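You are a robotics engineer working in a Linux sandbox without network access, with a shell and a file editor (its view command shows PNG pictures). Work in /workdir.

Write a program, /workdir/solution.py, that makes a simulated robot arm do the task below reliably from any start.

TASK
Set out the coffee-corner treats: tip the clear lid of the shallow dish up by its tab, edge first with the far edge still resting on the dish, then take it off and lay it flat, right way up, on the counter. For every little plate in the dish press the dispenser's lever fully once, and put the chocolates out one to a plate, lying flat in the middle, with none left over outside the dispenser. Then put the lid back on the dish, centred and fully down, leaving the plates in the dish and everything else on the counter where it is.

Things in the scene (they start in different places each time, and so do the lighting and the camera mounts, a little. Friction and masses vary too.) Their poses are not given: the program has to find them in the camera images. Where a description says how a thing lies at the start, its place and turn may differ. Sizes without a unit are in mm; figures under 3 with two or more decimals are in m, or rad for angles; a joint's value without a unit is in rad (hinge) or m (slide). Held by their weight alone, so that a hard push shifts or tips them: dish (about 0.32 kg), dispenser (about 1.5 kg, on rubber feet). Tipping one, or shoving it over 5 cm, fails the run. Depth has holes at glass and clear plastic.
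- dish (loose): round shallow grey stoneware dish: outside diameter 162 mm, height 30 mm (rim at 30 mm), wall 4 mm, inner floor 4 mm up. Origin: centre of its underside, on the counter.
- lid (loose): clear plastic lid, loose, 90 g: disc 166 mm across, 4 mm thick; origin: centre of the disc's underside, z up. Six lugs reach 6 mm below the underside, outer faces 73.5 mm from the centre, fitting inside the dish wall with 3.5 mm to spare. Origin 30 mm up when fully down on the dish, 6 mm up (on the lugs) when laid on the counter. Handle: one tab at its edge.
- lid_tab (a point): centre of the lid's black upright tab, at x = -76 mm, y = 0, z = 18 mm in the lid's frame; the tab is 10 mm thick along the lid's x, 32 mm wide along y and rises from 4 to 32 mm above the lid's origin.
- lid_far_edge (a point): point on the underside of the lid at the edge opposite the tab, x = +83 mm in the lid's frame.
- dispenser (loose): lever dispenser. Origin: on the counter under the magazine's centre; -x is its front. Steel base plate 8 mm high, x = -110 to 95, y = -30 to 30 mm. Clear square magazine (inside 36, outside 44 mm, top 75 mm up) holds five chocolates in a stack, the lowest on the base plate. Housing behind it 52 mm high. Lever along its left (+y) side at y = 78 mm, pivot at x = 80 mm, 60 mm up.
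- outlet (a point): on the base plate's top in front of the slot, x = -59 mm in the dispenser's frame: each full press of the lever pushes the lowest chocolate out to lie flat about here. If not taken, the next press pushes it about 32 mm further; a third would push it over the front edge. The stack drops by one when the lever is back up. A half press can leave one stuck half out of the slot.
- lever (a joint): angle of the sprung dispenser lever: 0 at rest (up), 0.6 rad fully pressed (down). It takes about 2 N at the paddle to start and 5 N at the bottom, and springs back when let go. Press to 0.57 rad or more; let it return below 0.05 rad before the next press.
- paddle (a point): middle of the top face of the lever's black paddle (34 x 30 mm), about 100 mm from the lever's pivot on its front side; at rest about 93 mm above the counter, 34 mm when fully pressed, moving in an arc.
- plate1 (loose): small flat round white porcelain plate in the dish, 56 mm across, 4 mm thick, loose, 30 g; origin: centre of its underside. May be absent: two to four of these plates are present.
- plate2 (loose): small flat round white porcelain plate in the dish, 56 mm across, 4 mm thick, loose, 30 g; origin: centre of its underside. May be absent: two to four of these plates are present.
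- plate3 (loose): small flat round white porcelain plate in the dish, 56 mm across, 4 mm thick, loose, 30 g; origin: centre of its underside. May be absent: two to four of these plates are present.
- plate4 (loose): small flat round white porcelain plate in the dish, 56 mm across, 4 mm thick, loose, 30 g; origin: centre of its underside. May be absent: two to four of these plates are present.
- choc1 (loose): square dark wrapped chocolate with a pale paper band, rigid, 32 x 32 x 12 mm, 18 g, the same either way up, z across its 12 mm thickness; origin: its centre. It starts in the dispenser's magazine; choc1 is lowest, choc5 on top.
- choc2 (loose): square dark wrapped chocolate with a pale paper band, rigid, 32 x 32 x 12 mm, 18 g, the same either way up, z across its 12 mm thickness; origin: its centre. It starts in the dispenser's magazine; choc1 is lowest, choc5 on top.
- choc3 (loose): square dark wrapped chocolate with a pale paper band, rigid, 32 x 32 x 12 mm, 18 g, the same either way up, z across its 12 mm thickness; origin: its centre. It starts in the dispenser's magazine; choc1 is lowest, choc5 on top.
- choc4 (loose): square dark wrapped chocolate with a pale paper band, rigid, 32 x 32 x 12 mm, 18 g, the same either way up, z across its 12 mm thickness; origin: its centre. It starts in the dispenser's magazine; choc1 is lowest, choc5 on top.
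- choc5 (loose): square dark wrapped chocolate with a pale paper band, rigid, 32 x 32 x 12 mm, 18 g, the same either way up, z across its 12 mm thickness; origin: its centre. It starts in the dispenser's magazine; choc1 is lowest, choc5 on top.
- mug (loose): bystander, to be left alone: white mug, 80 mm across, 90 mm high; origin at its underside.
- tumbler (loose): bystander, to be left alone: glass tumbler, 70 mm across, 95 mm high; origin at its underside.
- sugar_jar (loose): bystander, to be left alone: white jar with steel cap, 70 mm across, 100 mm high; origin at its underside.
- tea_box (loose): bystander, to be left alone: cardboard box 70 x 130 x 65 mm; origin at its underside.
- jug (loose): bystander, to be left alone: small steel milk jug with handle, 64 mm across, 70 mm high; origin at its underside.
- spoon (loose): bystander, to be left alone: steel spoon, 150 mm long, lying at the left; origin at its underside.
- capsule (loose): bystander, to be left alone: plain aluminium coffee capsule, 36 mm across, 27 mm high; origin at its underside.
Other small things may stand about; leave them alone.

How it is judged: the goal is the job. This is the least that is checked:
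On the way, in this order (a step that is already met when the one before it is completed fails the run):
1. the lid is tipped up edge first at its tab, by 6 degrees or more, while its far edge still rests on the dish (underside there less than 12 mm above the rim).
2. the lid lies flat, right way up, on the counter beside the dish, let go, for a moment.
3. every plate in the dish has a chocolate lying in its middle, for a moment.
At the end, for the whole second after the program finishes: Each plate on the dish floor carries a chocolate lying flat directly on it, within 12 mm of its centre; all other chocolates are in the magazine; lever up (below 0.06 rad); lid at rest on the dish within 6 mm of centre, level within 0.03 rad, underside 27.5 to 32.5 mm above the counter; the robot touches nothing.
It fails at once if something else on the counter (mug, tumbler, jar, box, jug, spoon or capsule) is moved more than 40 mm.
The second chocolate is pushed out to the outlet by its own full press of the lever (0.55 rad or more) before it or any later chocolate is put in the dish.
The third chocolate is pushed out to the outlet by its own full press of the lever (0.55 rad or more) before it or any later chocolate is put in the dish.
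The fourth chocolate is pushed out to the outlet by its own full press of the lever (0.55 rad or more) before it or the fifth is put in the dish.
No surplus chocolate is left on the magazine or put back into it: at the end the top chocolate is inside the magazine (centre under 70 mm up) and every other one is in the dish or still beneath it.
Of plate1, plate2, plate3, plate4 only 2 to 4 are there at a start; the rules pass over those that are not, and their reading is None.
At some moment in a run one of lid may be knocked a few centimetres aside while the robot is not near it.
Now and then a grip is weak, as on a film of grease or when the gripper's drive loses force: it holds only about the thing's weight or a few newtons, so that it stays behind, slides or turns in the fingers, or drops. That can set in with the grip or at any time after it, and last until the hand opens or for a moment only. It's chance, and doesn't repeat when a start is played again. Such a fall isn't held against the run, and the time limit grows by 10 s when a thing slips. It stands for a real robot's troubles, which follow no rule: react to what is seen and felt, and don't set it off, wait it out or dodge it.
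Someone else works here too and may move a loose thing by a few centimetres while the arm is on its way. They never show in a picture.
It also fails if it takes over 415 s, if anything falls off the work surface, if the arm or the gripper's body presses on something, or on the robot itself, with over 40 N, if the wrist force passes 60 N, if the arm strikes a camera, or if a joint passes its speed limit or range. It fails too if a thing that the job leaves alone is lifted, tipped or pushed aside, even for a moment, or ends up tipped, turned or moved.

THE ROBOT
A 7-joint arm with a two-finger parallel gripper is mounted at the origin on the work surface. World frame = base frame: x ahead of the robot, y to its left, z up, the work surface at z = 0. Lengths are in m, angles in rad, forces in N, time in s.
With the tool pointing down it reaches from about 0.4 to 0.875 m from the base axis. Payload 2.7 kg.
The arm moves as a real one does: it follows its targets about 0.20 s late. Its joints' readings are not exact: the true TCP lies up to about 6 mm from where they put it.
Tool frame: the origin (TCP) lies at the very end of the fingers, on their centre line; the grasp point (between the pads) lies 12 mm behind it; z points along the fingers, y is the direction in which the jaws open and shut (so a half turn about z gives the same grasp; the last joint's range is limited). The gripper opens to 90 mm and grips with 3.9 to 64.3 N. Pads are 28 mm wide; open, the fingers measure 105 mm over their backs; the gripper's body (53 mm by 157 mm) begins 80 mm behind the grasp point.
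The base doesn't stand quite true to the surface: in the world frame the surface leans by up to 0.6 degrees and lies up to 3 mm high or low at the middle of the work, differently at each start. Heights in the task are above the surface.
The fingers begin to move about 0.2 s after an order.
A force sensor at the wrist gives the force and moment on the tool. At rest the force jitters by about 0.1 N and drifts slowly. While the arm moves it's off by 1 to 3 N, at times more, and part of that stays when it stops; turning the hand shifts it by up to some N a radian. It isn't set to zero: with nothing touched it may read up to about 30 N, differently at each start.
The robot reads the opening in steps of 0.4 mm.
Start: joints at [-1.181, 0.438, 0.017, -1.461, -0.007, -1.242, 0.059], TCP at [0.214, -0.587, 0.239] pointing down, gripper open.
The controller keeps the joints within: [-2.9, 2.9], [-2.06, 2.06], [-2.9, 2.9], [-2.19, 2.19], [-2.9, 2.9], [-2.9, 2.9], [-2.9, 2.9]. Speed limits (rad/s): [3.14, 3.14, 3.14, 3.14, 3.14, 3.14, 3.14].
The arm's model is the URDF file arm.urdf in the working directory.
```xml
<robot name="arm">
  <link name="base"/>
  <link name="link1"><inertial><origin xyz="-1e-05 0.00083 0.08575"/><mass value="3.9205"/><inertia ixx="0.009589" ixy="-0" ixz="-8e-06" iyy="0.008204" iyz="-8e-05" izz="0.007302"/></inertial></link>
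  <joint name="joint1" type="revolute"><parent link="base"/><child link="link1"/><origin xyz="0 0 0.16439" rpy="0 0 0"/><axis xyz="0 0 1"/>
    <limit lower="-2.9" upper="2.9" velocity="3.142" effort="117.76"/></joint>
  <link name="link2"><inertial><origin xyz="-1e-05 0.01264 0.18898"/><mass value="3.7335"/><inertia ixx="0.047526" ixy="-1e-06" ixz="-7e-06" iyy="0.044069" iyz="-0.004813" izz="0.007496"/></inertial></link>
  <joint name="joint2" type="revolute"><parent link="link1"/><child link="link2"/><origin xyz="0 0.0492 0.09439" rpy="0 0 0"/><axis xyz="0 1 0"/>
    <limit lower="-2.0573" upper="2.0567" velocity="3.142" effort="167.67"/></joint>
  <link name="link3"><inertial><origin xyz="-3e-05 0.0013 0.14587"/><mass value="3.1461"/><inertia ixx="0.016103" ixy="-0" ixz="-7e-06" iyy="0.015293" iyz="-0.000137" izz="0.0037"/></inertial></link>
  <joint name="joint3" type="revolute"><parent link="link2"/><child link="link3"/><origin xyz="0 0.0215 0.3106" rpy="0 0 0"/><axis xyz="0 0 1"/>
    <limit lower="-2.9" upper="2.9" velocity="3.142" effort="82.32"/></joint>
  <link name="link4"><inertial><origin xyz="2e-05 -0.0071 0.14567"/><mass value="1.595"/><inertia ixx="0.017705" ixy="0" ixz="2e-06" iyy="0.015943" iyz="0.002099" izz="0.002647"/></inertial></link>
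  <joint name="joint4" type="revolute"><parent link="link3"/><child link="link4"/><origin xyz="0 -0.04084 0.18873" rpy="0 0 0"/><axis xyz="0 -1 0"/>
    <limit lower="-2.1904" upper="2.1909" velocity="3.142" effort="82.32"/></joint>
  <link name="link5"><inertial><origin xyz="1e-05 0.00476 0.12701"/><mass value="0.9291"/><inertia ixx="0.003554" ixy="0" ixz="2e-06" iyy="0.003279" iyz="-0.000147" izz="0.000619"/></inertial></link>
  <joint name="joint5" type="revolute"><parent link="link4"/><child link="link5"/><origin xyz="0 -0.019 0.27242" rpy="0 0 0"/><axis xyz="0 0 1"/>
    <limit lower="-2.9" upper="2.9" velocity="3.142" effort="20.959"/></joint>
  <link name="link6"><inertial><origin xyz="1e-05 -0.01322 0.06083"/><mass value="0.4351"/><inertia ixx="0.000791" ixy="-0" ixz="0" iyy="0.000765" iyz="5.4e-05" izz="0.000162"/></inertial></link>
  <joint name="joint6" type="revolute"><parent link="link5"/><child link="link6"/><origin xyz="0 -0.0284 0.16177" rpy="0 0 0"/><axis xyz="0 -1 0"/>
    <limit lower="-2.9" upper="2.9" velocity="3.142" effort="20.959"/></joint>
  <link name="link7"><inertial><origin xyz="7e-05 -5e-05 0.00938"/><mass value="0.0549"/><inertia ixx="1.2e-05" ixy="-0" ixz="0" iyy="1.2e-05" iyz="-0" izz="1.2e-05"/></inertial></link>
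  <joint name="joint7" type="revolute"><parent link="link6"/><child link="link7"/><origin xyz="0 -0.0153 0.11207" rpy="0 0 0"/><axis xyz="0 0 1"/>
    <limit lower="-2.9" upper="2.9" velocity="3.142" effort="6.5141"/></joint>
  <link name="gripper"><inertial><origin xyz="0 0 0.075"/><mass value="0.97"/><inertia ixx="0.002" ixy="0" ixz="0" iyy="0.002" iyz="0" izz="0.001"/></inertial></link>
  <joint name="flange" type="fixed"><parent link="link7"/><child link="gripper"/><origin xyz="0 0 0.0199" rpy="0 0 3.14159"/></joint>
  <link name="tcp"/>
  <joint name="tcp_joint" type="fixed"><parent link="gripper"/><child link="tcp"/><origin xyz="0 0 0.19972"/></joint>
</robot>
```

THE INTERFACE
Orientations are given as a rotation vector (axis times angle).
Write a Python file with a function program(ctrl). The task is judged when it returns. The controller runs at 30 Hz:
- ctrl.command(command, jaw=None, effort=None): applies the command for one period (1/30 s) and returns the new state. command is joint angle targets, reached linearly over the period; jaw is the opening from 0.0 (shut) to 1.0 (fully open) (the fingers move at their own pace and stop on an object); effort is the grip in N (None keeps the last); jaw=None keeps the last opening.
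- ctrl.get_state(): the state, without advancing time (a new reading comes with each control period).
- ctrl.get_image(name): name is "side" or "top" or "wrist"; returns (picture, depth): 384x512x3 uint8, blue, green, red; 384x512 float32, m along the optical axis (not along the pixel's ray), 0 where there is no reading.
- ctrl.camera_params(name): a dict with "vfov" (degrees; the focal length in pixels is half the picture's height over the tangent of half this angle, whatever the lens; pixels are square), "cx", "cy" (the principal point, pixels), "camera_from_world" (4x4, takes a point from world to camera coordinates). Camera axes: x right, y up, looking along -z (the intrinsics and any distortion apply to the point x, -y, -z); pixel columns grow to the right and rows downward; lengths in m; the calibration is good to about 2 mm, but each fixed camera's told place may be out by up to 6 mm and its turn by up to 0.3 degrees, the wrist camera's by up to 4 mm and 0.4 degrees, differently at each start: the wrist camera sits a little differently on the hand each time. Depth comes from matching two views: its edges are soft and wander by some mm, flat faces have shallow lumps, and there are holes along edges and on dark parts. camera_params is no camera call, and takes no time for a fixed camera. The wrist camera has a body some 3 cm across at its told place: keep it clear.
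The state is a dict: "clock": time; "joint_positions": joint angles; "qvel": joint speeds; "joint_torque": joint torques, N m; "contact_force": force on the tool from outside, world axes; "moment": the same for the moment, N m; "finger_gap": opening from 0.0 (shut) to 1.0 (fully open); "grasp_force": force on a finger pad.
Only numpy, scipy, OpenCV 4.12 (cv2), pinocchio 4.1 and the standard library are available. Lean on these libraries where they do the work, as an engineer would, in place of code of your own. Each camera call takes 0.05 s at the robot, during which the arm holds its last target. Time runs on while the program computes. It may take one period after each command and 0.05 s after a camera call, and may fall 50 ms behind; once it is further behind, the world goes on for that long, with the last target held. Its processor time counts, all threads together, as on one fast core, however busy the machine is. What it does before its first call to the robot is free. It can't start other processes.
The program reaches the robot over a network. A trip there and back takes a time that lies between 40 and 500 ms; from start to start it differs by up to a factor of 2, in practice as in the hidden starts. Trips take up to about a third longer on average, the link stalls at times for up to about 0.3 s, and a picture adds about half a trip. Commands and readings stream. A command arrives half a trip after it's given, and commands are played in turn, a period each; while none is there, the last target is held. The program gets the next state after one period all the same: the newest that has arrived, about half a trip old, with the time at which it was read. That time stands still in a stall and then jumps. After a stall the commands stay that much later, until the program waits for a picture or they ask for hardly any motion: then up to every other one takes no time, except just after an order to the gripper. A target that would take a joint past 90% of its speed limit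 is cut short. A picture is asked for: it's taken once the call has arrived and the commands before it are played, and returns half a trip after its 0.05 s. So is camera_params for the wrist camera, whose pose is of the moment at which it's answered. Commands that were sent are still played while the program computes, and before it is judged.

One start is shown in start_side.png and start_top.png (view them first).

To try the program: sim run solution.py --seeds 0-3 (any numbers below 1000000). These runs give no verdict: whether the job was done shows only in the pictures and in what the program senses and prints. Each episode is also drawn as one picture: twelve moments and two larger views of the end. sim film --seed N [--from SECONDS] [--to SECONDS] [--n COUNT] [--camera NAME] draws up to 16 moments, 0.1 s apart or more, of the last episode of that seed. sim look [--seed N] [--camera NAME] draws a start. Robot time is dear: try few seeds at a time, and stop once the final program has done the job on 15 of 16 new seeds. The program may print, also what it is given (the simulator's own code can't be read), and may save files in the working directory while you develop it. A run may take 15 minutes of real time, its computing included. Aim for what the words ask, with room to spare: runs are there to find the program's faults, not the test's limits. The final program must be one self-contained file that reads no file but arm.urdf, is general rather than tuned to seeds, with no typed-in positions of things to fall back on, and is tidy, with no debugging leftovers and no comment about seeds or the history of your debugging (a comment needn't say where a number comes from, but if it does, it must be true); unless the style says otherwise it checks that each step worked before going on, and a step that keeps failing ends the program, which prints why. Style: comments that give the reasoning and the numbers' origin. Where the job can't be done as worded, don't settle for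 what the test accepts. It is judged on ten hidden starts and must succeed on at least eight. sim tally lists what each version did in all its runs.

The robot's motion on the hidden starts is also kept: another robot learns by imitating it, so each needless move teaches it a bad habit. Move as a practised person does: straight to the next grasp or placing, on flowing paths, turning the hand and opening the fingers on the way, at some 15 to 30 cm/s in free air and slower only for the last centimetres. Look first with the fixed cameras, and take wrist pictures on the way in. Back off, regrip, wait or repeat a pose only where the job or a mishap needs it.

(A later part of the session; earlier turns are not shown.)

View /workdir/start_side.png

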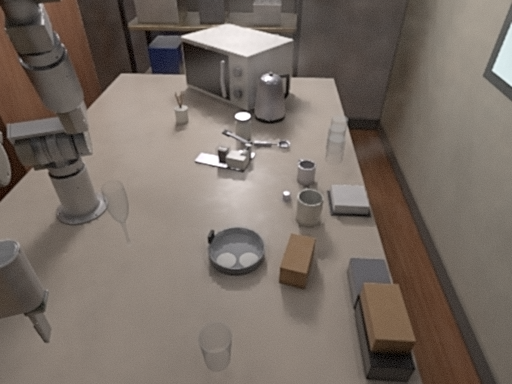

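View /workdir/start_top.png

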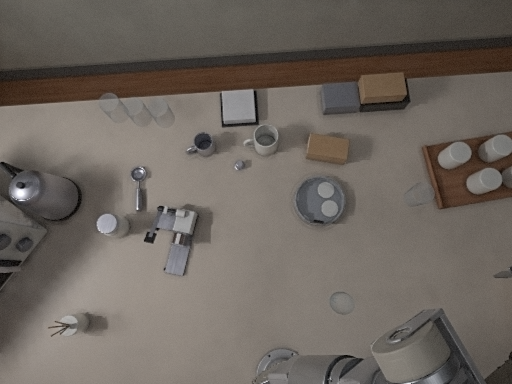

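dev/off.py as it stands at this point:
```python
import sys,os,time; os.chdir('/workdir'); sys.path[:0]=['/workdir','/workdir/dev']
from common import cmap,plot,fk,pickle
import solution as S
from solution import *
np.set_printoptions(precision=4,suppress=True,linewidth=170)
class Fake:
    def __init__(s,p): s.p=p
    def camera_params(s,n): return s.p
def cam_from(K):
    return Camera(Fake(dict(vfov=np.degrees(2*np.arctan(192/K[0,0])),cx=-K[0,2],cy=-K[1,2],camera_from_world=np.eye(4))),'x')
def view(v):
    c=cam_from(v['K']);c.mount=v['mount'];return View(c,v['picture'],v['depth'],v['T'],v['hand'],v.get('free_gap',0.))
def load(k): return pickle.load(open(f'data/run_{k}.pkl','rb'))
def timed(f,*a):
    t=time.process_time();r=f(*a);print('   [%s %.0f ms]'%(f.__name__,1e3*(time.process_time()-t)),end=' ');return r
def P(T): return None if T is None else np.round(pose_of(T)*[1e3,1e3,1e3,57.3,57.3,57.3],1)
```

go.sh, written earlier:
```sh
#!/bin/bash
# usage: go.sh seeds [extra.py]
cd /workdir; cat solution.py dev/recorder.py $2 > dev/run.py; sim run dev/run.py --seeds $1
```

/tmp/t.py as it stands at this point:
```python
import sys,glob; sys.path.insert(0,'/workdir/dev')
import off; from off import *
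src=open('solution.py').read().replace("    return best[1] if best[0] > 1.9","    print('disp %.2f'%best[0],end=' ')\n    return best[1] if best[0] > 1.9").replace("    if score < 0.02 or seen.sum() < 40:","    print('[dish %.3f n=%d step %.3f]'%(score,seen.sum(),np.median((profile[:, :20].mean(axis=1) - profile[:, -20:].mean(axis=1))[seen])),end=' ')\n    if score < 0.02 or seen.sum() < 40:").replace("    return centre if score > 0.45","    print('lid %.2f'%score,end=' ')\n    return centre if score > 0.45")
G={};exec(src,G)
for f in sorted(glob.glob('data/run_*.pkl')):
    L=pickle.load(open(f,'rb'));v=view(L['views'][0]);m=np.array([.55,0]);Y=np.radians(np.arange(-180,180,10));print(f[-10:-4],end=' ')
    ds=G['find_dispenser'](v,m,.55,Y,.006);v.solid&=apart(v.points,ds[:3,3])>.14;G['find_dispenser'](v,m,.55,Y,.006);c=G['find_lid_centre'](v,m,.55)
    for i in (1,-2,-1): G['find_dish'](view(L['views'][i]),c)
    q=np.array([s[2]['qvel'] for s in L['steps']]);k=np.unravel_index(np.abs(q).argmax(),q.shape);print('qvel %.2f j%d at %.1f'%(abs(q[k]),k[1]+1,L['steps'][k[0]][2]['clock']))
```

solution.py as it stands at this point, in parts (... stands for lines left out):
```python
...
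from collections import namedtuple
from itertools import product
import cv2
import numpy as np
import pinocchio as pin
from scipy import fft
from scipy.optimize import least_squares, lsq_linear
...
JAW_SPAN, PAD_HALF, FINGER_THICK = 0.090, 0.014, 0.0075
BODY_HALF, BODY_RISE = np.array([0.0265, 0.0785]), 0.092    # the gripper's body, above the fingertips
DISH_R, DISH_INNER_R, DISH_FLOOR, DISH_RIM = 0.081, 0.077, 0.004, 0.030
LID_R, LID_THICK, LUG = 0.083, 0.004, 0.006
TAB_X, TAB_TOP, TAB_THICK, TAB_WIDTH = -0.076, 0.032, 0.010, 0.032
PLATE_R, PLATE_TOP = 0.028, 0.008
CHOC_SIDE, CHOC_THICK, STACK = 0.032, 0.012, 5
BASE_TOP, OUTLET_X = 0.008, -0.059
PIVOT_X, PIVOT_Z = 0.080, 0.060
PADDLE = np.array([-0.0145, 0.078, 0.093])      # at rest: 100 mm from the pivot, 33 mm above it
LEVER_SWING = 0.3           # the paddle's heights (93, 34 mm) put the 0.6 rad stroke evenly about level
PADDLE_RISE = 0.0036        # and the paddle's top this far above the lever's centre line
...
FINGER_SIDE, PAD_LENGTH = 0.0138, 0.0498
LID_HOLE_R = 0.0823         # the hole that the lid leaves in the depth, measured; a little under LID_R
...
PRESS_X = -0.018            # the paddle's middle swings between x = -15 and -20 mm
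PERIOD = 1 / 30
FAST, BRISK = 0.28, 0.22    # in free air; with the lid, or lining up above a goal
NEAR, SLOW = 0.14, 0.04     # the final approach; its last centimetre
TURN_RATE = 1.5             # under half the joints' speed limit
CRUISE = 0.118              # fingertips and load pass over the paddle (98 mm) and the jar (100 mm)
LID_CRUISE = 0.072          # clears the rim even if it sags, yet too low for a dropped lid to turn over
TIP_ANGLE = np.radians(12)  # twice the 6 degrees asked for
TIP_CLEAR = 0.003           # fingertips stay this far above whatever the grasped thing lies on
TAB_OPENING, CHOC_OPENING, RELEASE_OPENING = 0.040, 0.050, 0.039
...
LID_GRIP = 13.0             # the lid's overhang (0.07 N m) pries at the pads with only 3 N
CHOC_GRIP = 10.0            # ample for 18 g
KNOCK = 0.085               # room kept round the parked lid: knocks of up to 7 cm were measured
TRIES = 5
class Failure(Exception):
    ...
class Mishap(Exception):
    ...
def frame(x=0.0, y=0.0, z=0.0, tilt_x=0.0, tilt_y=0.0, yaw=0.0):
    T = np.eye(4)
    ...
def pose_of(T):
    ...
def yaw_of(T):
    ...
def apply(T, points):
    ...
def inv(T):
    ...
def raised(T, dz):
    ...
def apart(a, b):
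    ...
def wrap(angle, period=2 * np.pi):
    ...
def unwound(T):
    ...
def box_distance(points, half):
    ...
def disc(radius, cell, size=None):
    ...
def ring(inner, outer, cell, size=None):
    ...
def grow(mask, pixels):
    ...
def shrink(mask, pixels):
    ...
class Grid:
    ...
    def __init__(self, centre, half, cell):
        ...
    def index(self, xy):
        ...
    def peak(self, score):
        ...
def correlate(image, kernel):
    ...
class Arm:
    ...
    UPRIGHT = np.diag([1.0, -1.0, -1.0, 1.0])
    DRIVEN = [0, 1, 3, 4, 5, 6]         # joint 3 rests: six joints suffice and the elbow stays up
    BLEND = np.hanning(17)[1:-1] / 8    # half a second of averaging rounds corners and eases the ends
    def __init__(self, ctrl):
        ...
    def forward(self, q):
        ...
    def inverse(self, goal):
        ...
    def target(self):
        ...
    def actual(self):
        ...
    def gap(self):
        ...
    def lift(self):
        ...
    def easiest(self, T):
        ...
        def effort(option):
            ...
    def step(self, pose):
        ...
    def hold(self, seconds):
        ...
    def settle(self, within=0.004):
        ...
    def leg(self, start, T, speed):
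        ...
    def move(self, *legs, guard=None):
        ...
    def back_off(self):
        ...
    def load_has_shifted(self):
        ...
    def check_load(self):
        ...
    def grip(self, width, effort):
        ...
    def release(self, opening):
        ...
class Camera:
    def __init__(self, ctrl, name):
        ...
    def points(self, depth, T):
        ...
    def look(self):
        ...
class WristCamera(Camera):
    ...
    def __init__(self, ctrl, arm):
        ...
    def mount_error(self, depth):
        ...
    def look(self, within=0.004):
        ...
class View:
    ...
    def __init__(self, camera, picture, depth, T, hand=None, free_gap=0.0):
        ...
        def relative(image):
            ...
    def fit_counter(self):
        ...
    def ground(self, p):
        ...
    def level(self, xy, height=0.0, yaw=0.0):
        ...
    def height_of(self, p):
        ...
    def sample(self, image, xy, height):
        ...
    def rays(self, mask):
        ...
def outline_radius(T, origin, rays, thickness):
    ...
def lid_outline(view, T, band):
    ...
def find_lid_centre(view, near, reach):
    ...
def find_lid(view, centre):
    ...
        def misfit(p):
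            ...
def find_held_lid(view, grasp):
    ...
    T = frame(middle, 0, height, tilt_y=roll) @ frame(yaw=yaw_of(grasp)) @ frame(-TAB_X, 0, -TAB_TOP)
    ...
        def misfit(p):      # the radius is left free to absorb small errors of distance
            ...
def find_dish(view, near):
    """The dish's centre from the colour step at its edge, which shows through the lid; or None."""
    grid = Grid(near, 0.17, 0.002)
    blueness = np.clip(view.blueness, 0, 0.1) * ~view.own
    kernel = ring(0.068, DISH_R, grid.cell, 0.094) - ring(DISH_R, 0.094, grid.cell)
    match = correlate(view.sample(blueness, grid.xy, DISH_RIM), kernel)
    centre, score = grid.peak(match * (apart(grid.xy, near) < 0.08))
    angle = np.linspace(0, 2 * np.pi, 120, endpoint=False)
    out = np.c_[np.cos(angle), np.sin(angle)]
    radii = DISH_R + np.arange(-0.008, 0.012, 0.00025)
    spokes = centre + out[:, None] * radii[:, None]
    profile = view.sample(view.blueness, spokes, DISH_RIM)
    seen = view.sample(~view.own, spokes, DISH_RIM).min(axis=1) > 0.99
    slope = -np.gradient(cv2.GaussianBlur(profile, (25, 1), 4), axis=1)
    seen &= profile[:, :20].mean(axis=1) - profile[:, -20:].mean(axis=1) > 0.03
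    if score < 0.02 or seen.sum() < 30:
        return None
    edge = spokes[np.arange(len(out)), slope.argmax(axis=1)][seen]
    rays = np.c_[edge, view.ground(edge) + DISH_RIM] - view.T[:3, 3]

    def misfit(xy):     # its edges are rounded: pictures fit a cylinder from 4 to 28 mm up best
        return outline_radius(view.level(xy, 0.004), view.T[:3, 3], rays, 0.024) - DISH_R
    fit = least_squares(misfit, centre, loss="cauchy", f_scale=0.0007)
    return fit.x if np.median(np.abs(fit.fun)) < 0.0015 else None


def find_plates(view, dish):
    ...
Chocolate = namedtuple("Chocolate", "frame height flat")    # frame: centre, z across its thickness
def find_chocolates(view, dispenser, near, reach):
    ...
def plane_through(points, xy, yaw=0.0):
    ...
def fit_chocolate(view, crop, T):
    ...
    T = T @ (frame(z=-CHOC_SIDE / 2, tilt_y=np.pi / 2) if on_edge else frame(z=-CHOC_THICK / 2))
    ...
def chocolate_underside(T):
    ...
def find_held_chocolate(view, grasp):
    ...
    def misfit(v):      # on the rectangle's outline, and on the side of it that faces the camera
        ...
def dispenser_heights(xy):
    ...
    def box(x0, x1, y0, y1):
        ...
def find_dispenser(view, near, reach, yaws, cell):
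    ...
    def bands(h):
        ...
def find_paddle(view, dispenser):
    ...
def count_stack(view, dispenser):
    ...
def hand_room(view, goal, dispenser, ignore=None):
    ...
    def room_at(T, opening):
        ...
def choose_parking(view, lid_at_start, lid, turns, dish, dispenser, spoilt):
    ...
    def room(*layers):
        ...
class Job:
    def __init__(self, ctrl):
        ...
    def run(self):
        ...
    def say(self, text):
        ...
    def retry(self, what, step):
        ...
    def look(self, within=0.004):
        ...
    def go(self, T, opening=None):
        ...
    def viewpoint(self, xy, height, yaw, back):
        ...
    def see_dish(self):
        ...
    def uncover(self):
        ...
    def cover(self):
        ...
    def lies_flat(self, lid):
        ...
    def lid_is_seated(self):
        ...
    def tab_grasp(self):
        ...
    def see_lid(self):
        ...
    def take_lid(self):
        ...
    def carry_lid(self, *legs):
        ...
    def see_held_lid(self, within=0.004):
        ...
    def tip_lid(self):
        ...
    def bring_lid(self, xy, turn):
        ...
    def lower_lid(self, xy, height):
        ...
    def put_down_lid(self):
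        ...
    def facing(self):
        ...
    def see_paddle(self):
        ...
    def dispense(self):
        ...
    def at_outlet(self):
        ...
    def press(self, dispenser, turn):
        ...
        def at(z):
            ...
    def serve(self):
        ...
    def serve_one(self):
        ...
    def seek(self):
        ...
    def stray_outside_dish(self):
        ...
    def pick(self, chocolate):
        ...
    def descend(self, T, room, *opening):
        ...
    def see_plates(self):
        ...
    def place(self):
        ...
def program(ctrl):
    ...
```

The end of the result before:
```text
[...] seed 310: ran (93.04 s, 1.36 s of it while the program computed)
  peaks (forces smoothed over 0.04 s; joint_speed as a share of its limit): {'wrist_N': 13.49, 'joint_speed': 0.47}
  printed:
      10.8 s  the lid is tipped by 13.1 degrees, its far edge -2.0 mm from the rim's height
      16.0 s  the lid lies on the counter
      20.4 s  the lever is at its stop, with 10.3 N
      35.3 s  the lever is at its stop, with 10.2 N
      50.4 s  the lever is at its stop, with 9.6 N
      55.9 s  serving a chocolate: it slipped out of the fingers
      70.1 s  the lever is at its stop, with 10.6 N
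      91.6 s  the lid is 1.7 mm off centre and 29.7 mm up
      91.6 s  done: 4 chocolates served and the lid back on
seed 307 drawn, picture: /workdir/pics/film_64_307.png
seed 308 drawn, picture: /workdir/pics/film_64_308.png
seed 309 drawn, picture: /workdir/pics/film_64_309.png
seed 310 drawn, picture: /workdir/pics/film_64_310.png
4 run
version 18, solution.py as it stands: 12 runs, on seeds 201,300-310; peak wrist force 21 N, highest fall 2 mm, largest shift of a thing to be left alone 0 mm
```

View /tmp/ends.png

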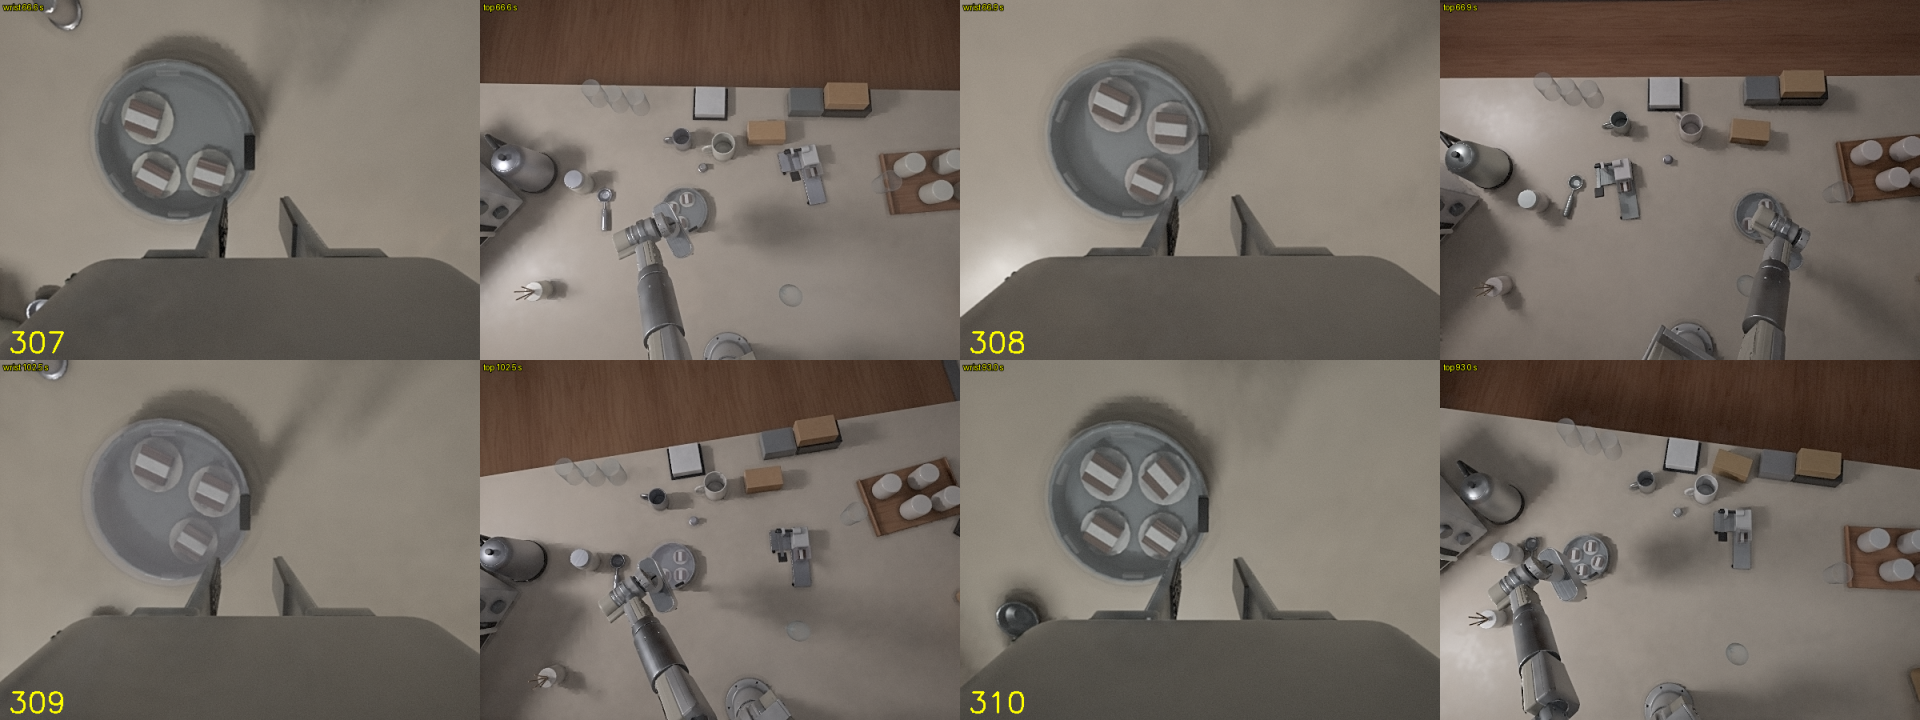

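```bash
cd /workdir && cp solution.py dev/solution_v18.py && cat > dev/lidonly.py <<'E'

TRIES = 2
def _run(self):
    self.retry("taking the lid off", self.uncover)
    self.arm.move((raised(self.arm.target, 0.08), NEAR))
    self.retry("putting the lid back", self.cover)
Job.run = _run
E
dev/go.sh 309 dev/lidonly.py
```

```text
seed 309: ran (26.14 s, 0.3 s of it while the program computed)
  peaks (forces smoothed over 0.04 s; joint_speed as a share of its limit): {'wrist_N': 2.43, 'joint_speed': 0.21}
  printed:
    mount error [2.25 1.16 0.31]
       9.6 s  the lid is tipped by 12.3 degrees, its far edge -0.8 mm from the rim's height
      14.3 s  the lid lies on the counter
      24.7 s  the lid is 1.3 mm off centre and 30.0 mm up
    log 319317
    weak readings [(7.7, 9.3, 9.9), (7.8, 6.7, 9.9), (8.0, 6.7, 9.9), (8.2, 6.7, 10.3), (8.3, 6.7, 9.9), (8.5, 6.7, 9.9), (8.6, 6.7, 9.9), (8.8, 6.7, 9.9), (9.0, 6.7, 9.9), (9.1, 6.7, 9.9), (9.7, 6.7, 9.9), (9.9, 6.7, 9.9), (10.0, 6.7, 9.9), (19.4, 5.5, 9.9)]
seed 309 drawn, picture: /workdir/pics/film_65_309.png
1 run
```

```bash
cd /workdir && cp data/run_319317.pkl data/lidonly_319317.pkl && dev/go.sh 309
```

```text
seed 309: ran (69.78 s, 0.57 s of it while the program computed)
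  peaks (forces smoothed over 0.04 s; joint_speed as a share of its limit): {'wrist_N': 20.58, 'joint_speed': 0.6}; upsets: ['lid knocked at 18.9 s']
  printed:
    mount error [2.25 1.16 0.31]
       9.5 s  the lid is tipped by 12.3 degrees, its far edge -1.4 mm from the rim's height
      14.3 s  the lid lies on the counter
      18.7 s  the lever is at its stop, with 10.4 N
      33.0 s  the lever is at its stop, with 12.3 N
      47.4 s  the lever is at its stop, with 12.1 N
      68.3 s  the lid is 2.2 mm off centre and 29.9 mm up
      68.3 s  done: 3 chocolates served and the lid back on
    log 319317
seed 309 drawn, picture: /workdir/pics/film_66_309.png
1 run
```

```bash
cd /workdir && cat > dev/overlay.py <<'E'
import sys; sys.path.insert(0,'/workdir/dev')
from off import *
L=load(sys.argv[1]);V=L['views'];Z=4
def px(v,p): u=apply(inv(v.T),p)@v.camera.K.T;return (u[...,:2]/u[...,2:]+0.5)*Z-0.5
a=np.linspace(0,2*np.pi,73);C=np.c_[np.cos(a),np.sin(a),0*a]
I=[]
vl=view(V[-1]);lid=find_lid(vl,find_lid_centre(vl,vl.hand[:3,3],0.2));d0=lid[:2,3]
for k in (-2,-1):
    v=view(V[k]);d=find_dish(v,d0)
    if k==-2:
        g=inv(frame(TAB_X,0,0.007,yaw=np.pi/2*np.sign(wrap(yaw_of(v.hand)-yaw_of(lid)))));h=find_held_lid(v,g);l=v.hand@h;print('held',P(h),'nominal',P(g))
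    else: l=lid
    print(P(l),d*1e3,P(v.hand))
    im=cv2.resize(V[k]['picture'],None,fx=Z,fy=Z,interpolation=cv2.INTER_CUBIC);im=np.clip((im-70.)*2.2,0,255).astype(np.uint8)
    for r,z in((.081,.03),(.077,.03)):
        for p in px(v,apply(v.level(d,z),r*C)): cv2.circle(im,tuple(np.rint(p).astype(int).tolist()),1,(0,0,255),-1)
    for z in (0,.004):
        for p in px(v,apply(l,.083*C+[0,0,z])): cv2.circle(im,tuple(np.rint(p).astype(int).tolist()),1,(0,255,0),-1)
    for j in range(6):
        T=l@frame(yaw=np.pi/6+j*np.pi/3)
        for p in px(v,apply(T,[[x,y,z] for x in(.0735,) for y in (-.012,.012) for z in (0,-.006)])): cv2.circle(im,tuple(np.rint(p).astype(int).tolist()),2,(255,0,0),-1)
    c=px(v,np.r_[d,0.03]).astype(int);x0=int(np.clip(c[0]-520,0,2048-960));y0=int(np.clip(c[1]-450,0,1536-900));I.append(im[y0:y0+900,x0:x0+960])
cv2.imwrite('/tmp/a.png',np.hstack(I))
E
python3 dev/overlay.py 319317; python3 - <<'E'
import sys; sys.path.insert(0,'/workdir/dev')
from off import *
L=load(319317);V=L['views'];v0=view(V[0]);dish=find_lid_centre(v0,np.array([.55,0]),.55)
for i,x in enumerate(V[1:],1):
    v=view(x);d=find_dish(v,dish)
    if d is not None: print(i,round(x['clock'],1),P(v.hand),np.round(1e3*d,1))
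E
```

View /tmp/a.png

```text
held [ 0.8 76.4 -6.7  0.   0.  90. ] nominal [ 0. 76. -7.  0. -0. 90.]
[499.6 184.   71.3   0.5   0.2  17.8] [498.9253 185.5953] [426.6 161.4  78.    0.5   0.2 -72.2]
[498.5 185.8  29.7   0.6   0.1  17.6] [499.8841 184.1132] [414.5 199.8 101.3   0.4   0.1 -72.2]
1 5.5 [423.1 200.1 101.    0.3  -0.1 -73.1] [501.2 187.3]
2 9.5 [432.4 163.6  68.7  -3.3  11.9 -72.2] [500.1 184.5]
7 26.2 [441.7 194.  115.7   0.3   0.5  -6.9] [499.3 185.9]
10 40.6 [439.8 193.6 115.8   0.3   0.5  -7.6] [499.2 185.7]
13 54.8 [439.5 191.6 115.7   0.3   0.5  -6.1] [498.  184.6]
14 58.2 [444.  210.8 117.1   0.3   0.3 -26.1] [498.9 185. ]
16 65.2 [426.6 161.4  78.    0.5   0.2 -72.2] [498.9 185.6]
17 68.3 [414.5 199.8 101.3   0.4   0.1 -72.2] [499.8 184.1]
```

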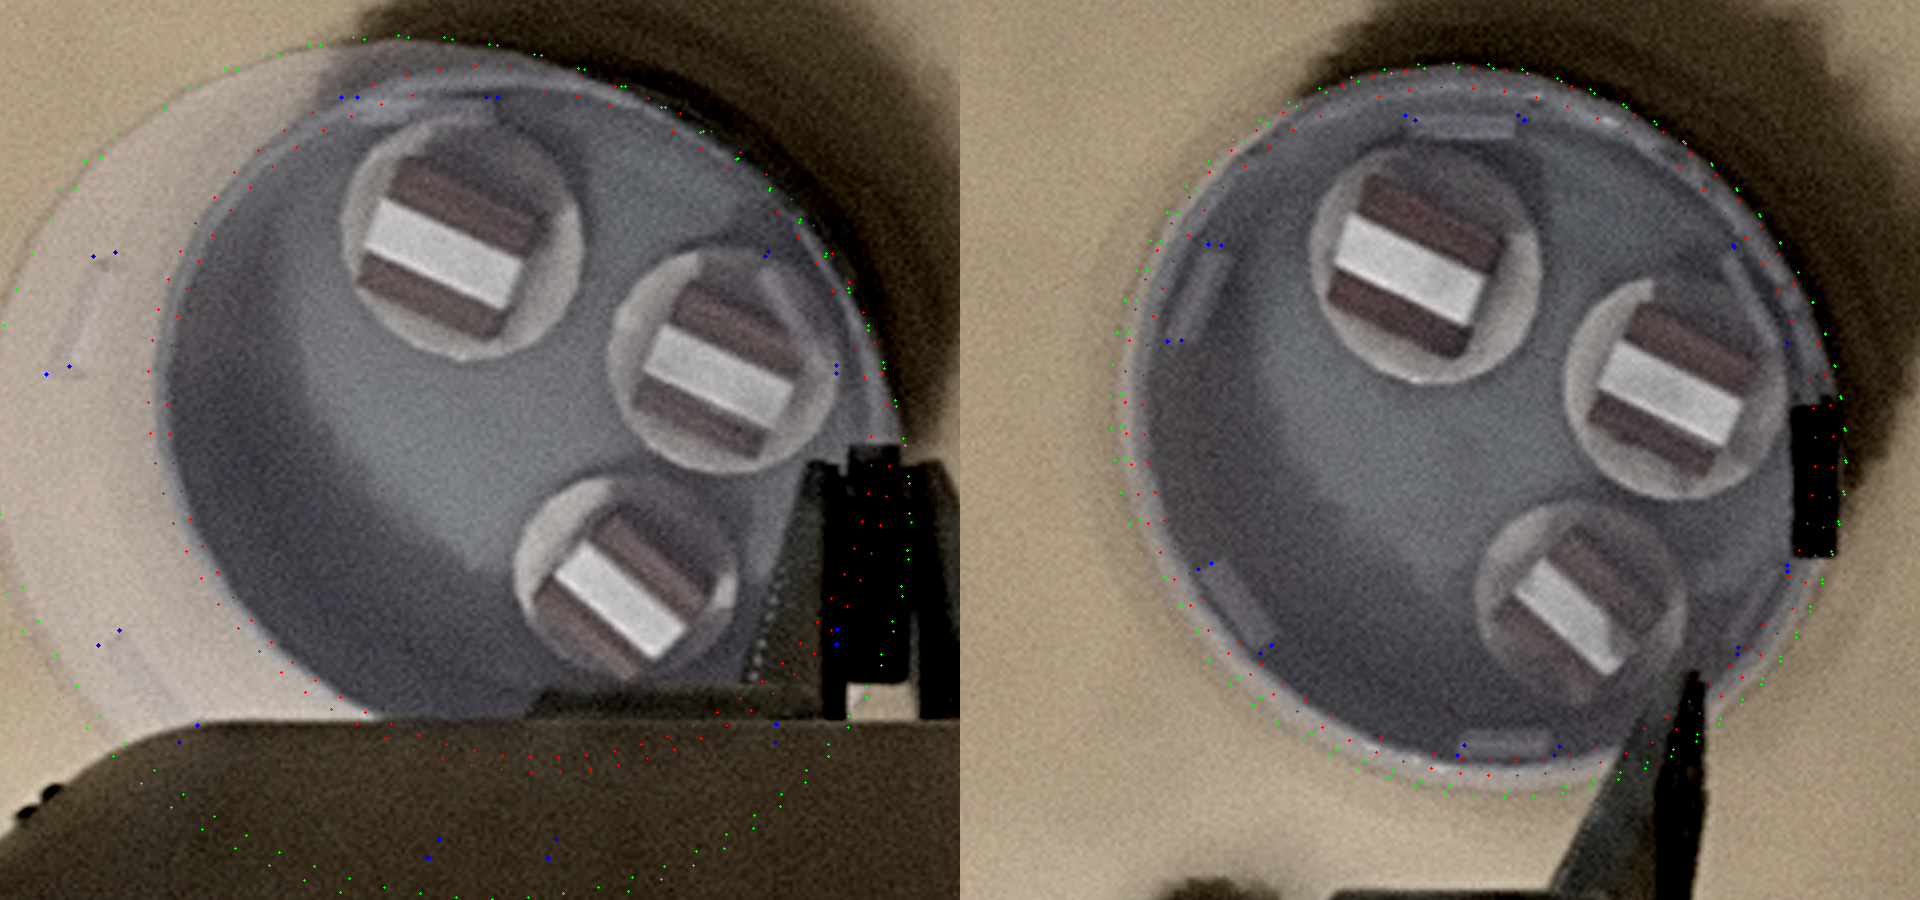

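```bash
cd /workdir && cat > dev/land.py <<'E'
import sys; sys.path.insert(0,'/workdir/dev')
from off import *
import glob
src=open('solution.py').read()
G={};exec(src.replace("    fit = least_squares(misfit, centre, loss=\"cauchy\", f_scale=0.0007)\n","    global RAYS; RAYS = rays\n    fit = least_squares(misfit, centre, loss=\"cauchy\", f_scale=0.0007)\n"),G)
D=[]
for f in sorted(glob.glob('data/run_*.pkl')+glob.glob('data/lidonly*.pkl'),key=os.path.getmtime):
    L=pickle.load(open(f,'rb'));V=L['views'];St=L['steps']
    for k in range(3,len(V)):
        if not (St[V[k-1]['i']-1][1]==0 and abs(St[V[k-1]['i']-1][2]['finger_gap']*.09-.01)<.002 and St[V[k]['i']-1][1]==0.04): continue
        vl=view(V[k]);c=find_lid_centre(vl,vl.hand[:3,3],0.2);lid=None if c is None else find_lid(vl,c)
        if lid is None or vl.height_of(lid[:3,3])<0.02: continue
        d=G['find_dish'](vl,lid[:2,3])
        if d is None or apart(d,lid[:3,3])>0.008: continue
        rays_f=G['RAYS']
        v=view(V[k-1]);dh=G['find_dish'](v,d)
        if dh is None: continue
        rays=G['RAYS'];g=inv(frame(TAB_X,0,0.007,yaw=np.pi/2*np.sign(wrap(yaw_of(v.hand)-yaw_of(lid)))))
        try: h=find_held_lid(v,g)
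        except Mishap: continue
        i=[j for j in range(V[k-1]['i'],V[k]['i']) if St[j][1]==0.04][0]
        D.append(dict(f=f,k=k,v=V[k-1],vl=V[k],lid=lid,d=d,dh=dh,rays=rays,rays_f=rays_f,h=h,g=g,goal=frame(*St[i][0])))
pickle.dump(D,open('data/land.pkl','wb'));print(len(D))
E
python3 dev/land.py; cat > dev/land2.py <<'E'
import sys; sys.path.insert(0,'/workdir/dev')
from off import *
D=pickle.load(open('data/land.pkl','rb'))
def dishfit(v,rays,c,mode):
    def m(p):
        return outline_radius(v.level(p[:2],0.004+(p[2] if mode=='h' else 0)),v.T[:3,3],rays,0.024)-DISH_R-(p[2] if mode=='r' else 0)
    return least_squares(lambda p:np.r_[m(p),1e-3*p[2]],np.r_[c,0],loss='cauchy',f_scale=0.0007).x
def lidfit(v,T,mode):
    rays=lid_outline(v,v.hand@T,0.005)
    def F(p): return T@frame(p[0],p[1],p[2] if mode=='h' else 0)@frame(TAB_X,tilt_y=10*p[2] if mode=='p' else 0)@frame(-TAB_X)
    def m(p): return np.r_[outline_radius(v.hand@F(p),v.T[:3,3],rays,LID_THICK)-LID_HOLE_R-(p[2] if mode=='r' else 0),1e-3*p[2]]
    p=least_squares(m,[0,0,0],loss='soft_l1',f_scale=0.0007).x
    return T@frame(p[0],p[1]),p
R={}
for e in D:
    v,vl=view(e['v']),view(e['vl']);s=np.sign(e['g'][1,3]);A=v.hand[:2,:2]*[1,s]   # hand x, towards far edge
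    dd={m:dishfit(v,e['rays'],e['dh'],m) for m in '0hr'};df={m:dishfit(vl,e['rays_f'],e['d'],m) for m in '0hr'}
    ll={m:lidfit(v,e['h'],m) for m in '0hrp'};ll['n']=(e['g'],np.zeros(3))
    print(e['f'][-10:-4],e['k'],'off',np.round(1e3*(e['lid'][:2,3]-e['d'])@A,1),'dish dz,dr held %.1f %.1f final %.1f %.1f'%(1e3*dd['h'][2],1e3*dd['r'][2],1e3*df['h'][2],1e3*df['r'][2]),'| lid',*[np.round(1e3*ll[m][0][:2,3]*[1,s],1) for m in '0hr'],'dz %.1f dr %.1f'%(1e3*ll['h'][1][2],1e3*ll['r'][1][2]),'| shift dish',np.round(1e3*(e['d']-e['dh'])@A,1),'lid',np.round(1e3*(e['lid'][:2,3]-(e['goal']@e['h'])[:2,3])@A,1))
    for t in '0h':
      for a in dd:
        for b in ll:
            R.setdefault((t,a,b),[]).append(1e3*((e['lid'][:2,3]-df[t][:2])-((e['goal']@ll[b][0])[:2,3]-dd[a][:2]))@A)
for k,r in R.items(): r=np.array(r);print(k,'mean',r.mean(0).round(2),'sd',r.std(0).round(2),'max',np.abs(r).max(0).round(1))
E
python3 dev/land2.py
```

```bash
cd /workdir && python3 -c "
import cv2,numpy as np
a=cv2.imread('pics/film_64_309.png')[675+60:675+300,90:330];cv2.imwrite('/tmp/d.png',np.clip((cv2.resize(a,None,fx=4,fy=4,interpolation=cv2.INTER_CUBIC)-80.)*3,0,255).astype(np.uint8))"
```

View /tmp/d.png

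```text
19
318917 16 off [ 1.1 -1.3] dish dz,dr held -1.5 -0.6 final 1.6 0.5 | lid [-0.6 76.3] [-0.6 76. ] [-0.8 76.2] dz 0.4 dr 0.2 | shift dish [0.3 0.9] lid [-0.2 -0.1]
309423 20 off [1.  0.3] dish dz,dr held -2.2 -0.8 final 0.1 0.0 | lid [-0.5 76.4] [-0.6 76.2] [-0.7 76.3] dz 0.3 dr 0.1 | shift dish [-0.2  0.1] lid [-0.4  0.1]
310059 18 off [0.6 1.6] dish dz,dr held -1.2 -0.4 final 0.2 0.1 | lid [ 0.3 75.1] [ 0.4 75.4] [ 0.5 75.2] dz -0.4 dr -0.2 | shift dish [-0.1 -0.6] lid [-0.4  1.2]
310437 20 off [-0.3  1. ] dish dz,dr held -2.8 -1.0 final 0.5 0.2 | lid [-0.3 75.6] [-0.3 75.7] [-0.2 75.6] dz -0.2 dr -0.1 | shift dish [ 0.3 -0.8] lid [-1.2 -0.3]
293770 22 off [-7.4 -0.3] dish dz,dr held -1.9 -0.7 final -1.6 -0.5 | lid [-7.6 75.6] [-7.6 75.6] [-7.6 75.6] dz 0.0 dr -0.0 | shift dish [ 0.5 -0.2] lid [-4.3  2.2]
293770 25 off [-1.3 -0.4] dish dz,dr held -1.6 -0.6 final -1.0 -0.3 | lid [ 1.2 75.9] [ 1.3 76.4] [ 1.6 76.1] dz -0.7 dr -0.3 | shift dish [-0.2 -0.3] lid [-1.5 -0.7]
335869 22 off [-0.7 -0. ] dish dz,dr held -0.9 -0.3 final -0.5 -0.2 | lid [-0.3 76.1] [-0.4 75.4] [-0.8 75.9] dz 1.1 dr 0.5 | shift dish [ 0.5 -0.4] lid [-0.2 -0.4]
312308 20 off [-1.6  0.8] dish dz,dr held -1.6 -0.6 final 0.2 0.1 | lid [-0.6 75.3] [-0.6 75.3] [-0.6 75.3] dz 0.0 dr 0.0 | shift dish [0.8 0.3] lid [-0.8  1.1]
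346453 18 off [-1.2  0.3] dish dz,dr held -2.6 -0.9 final -1.0 -0.3 | lid [ 0.9 76. ] [ 0.9 76.3] [ 1.1 76.1] dz -0.4 dr -0.2 | shift dish [ 0.5 -1.1] lid [-0.7 -0.8]
303391 19 off [-0.6 -0.2] dish dz,dr held -1.3 -0.4 final -0.2 -0.1 | lid [-1.3 77. ] [-1.4 76.3] [-1.8 76.8] dz 1.1 dr 0.5 | shift dish [ 0.1 -0. ] lid [-0.5 -0.3]
311715 24 off [-0.3  0.6] dish dz,dr held -0.5 -0.2 final 0.7 0.2 | lid [ 0.7 75.6] [ 0.7 75.4] [ 0.6 75.5] dz 0.3 dr 0.1 | shift dish [ 0.6 -0.4] lid [0.4 0.3]
311879 14 off [-0.2  0.8] dish dz,dr held -2.9 -1.0 final -0.7 -0.2 | lid [ 0.  75.6] [ 0.  75.6] [ 0.  75.6] dz 0.0 dr 0.0 | shift dish [-0.5 -0.1] lid [-0.8  0.7]
340378 15 off [-0.9  0.3] dish dz,dr held -2.0 -0.7 final 0.6 0.2 | lid [ 0.  76.8] [-0.  76.3] [-0.4 76.7] dz 0.8 dr 0.4 | shift dish [ 0.1 -0.7] lid [-0.8 -0.5]
301362 16 off [1.2 0.1] dish dz,dr held -0.0 -0.0 final 2.2 0.7 | lid [ 0.3 76.4] [ 0.2 75.8] [-0.2 76.2] dz 1.1 dr 0.5 | shift dish [-0.3 -0.2] lid [ 0.9 -0.1]
310600 3 off [ 0.2 -4.3] dish dz,dr held -0.4 -0.1 final -11.7 -3.8 | lid [ 0.2 76.1] [ 0.1 75.4] [-0.4 75.8] dz 1.1 dr 0.5 | shift dish [-0.6  3.1] lid [110.8 105.4]
310600 19 off [-0.9  0.2] dish dz,dr held -1.1 -0.4 final 1.2 0.4 | lid [-1.2 75.6] [-1.2 75.7] [-1.2 75.7] dz -0.1 dr -0.0 | shift dish [0.6 0.1] lid [-0.3  0.3]
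347619 5 off [-0.4  0.9] dish dz,dr held 1.2 0.4 final 1.4 0.5 | lid [ 0.4 76.7] [ 0.3 76. ] [-0.2 76.5] dz 1.0 dr 0.4 | shift dish [ 0.  -1.3] lid [-0.4 -0.5]
319317 7 off [-1.2 -0.2] dish dz,dr held -1.3 -0.5 final 1.5 0.5 | lid [ 1.  76.2] [ 0.9 76. ] [ 0.8 76.1] dz 0.3 dr 0.1 | shift dish [0.8 0.2] lid [-0.4 -0.1]
319317 17 off [-2.  -0.8] dish dz,dr held -1.7 -0.6 final 3.2 1.0 | lid [ 1.  76.5] [ 1.  76.3] [ 0.8 76.4] dz 0.3 dr 0.1 | shift dish [1.8 0.5] lid [-0.3 -0.4]
('0', '0', '0') mean [4.81 5.62] sd [25.11 22.68] max [111.2 101.8]
('0', '0', 'h') mean [4.81 5.8 ] sd [25.   22.75] max [110.8 102.3]
('0', '0', 'r') mean [4.95 5.69] sd [25.11 22.8 ] max [111.4 102.4]
('0', '0', 'p') mean [4.81 5.76] sd [25.02 22.74] max [110.9 102.2]
('0', '0', 'n') mean [4.51 5.66] sd [25.29 22.71] max [111.3 102. ]
('0', 'h', '0') mean [4.71 6.48] sd [25.14 22.51] max [111.3 101.9]
('0', 'h', 'h') mean [4.71 6.66] sd [25.03 22.58] max [110.8 102.4]
('0', 'h', 'r') mean [4.85 6.56] sd [25.14 22.63] max [111.4 102.5]
('0', 'h', 'p') mean [4.71 6.62] sd [25.05 22.56] max [110.9 102.3]
('0', 'h', 'n') mean [4.41 6.52] sd [25.32 22.54] max [111.3 102.1]
('0', 'r', '0') mean [5.18 6.02] sd [25.06 22.61] max [111.4 101.9]
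('0', 'r', 'h') mean [5.18 6.2 ] sd [24.95 22.67] max [110.9 102.3]
('0', 'r', 'r') mean [5.32 6.09] sd [25.05 22.72] max [111.5 102.4]
('0', 'r', 'p') mean [5.18 6.16] sd [24.97 22.66] max [111.  102.2]
('0', 'r', 'n') mean [4.88 6.06] sd [25.24 22.63] max [111.4 102. ]
('h', '0', '0') mean [4.87 5.64] sd [25.72 21.94] max [113.9  98.7]
('h', '0', 'h') mean [4.87 5.82] sd [25.61 22.01] max [113.4  99.2]
('h', '0', 'r') mean [5.01 5.71] sd [25.72 22.06] max [114.   99.3]
('h', '0', 'p') mean [4.87 5.78] sd [25.63 22.  ] max [113.5  99.1]
('h', '0', 'n') mean [4.57 5.68] sd [25.9  21.97] max [113.9  98.9]
('h', 'h', '0') mean [4.77 6.5 ] sd [25.75 21.77] max [113.9  98.8]
('h', 'h', 'h') mean [4.77 6.68] sd [25.64 21.83] max [113.5  99.3]
('h', 'h', 'r') mean [4.91 6.58] sd [25.75 21.88] max [114.1  99.4]
('h', 'h', 'p') mean [4.77 6.65] sd [25.66 21.82] max [113.6  99.2]
('h', 'h', 'n') mean [4.47 6.54] sd [25.93 21.8 ] max [114.  99.]
('h', 'r', '0') mean [5.24 6.04] sd [25.67 21.86] max [114.1  98.8]
('h', 'r', 'h') mean [5.24 6.22] sd [25.56 21.93] max [113.6  99.2]
('h', 'r', 'r') mean [5.37 6.12] sd [25.67 21.98] max [114.2  99.3]
('h', 'r', 'p') mean [5.24 6.18] sd [25.58 21.92] max [113.7  99.1]
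('h', 'r', 'n') mean [4.94 6.08] sd [25.85 21.89] max [114.1  98.9]
```

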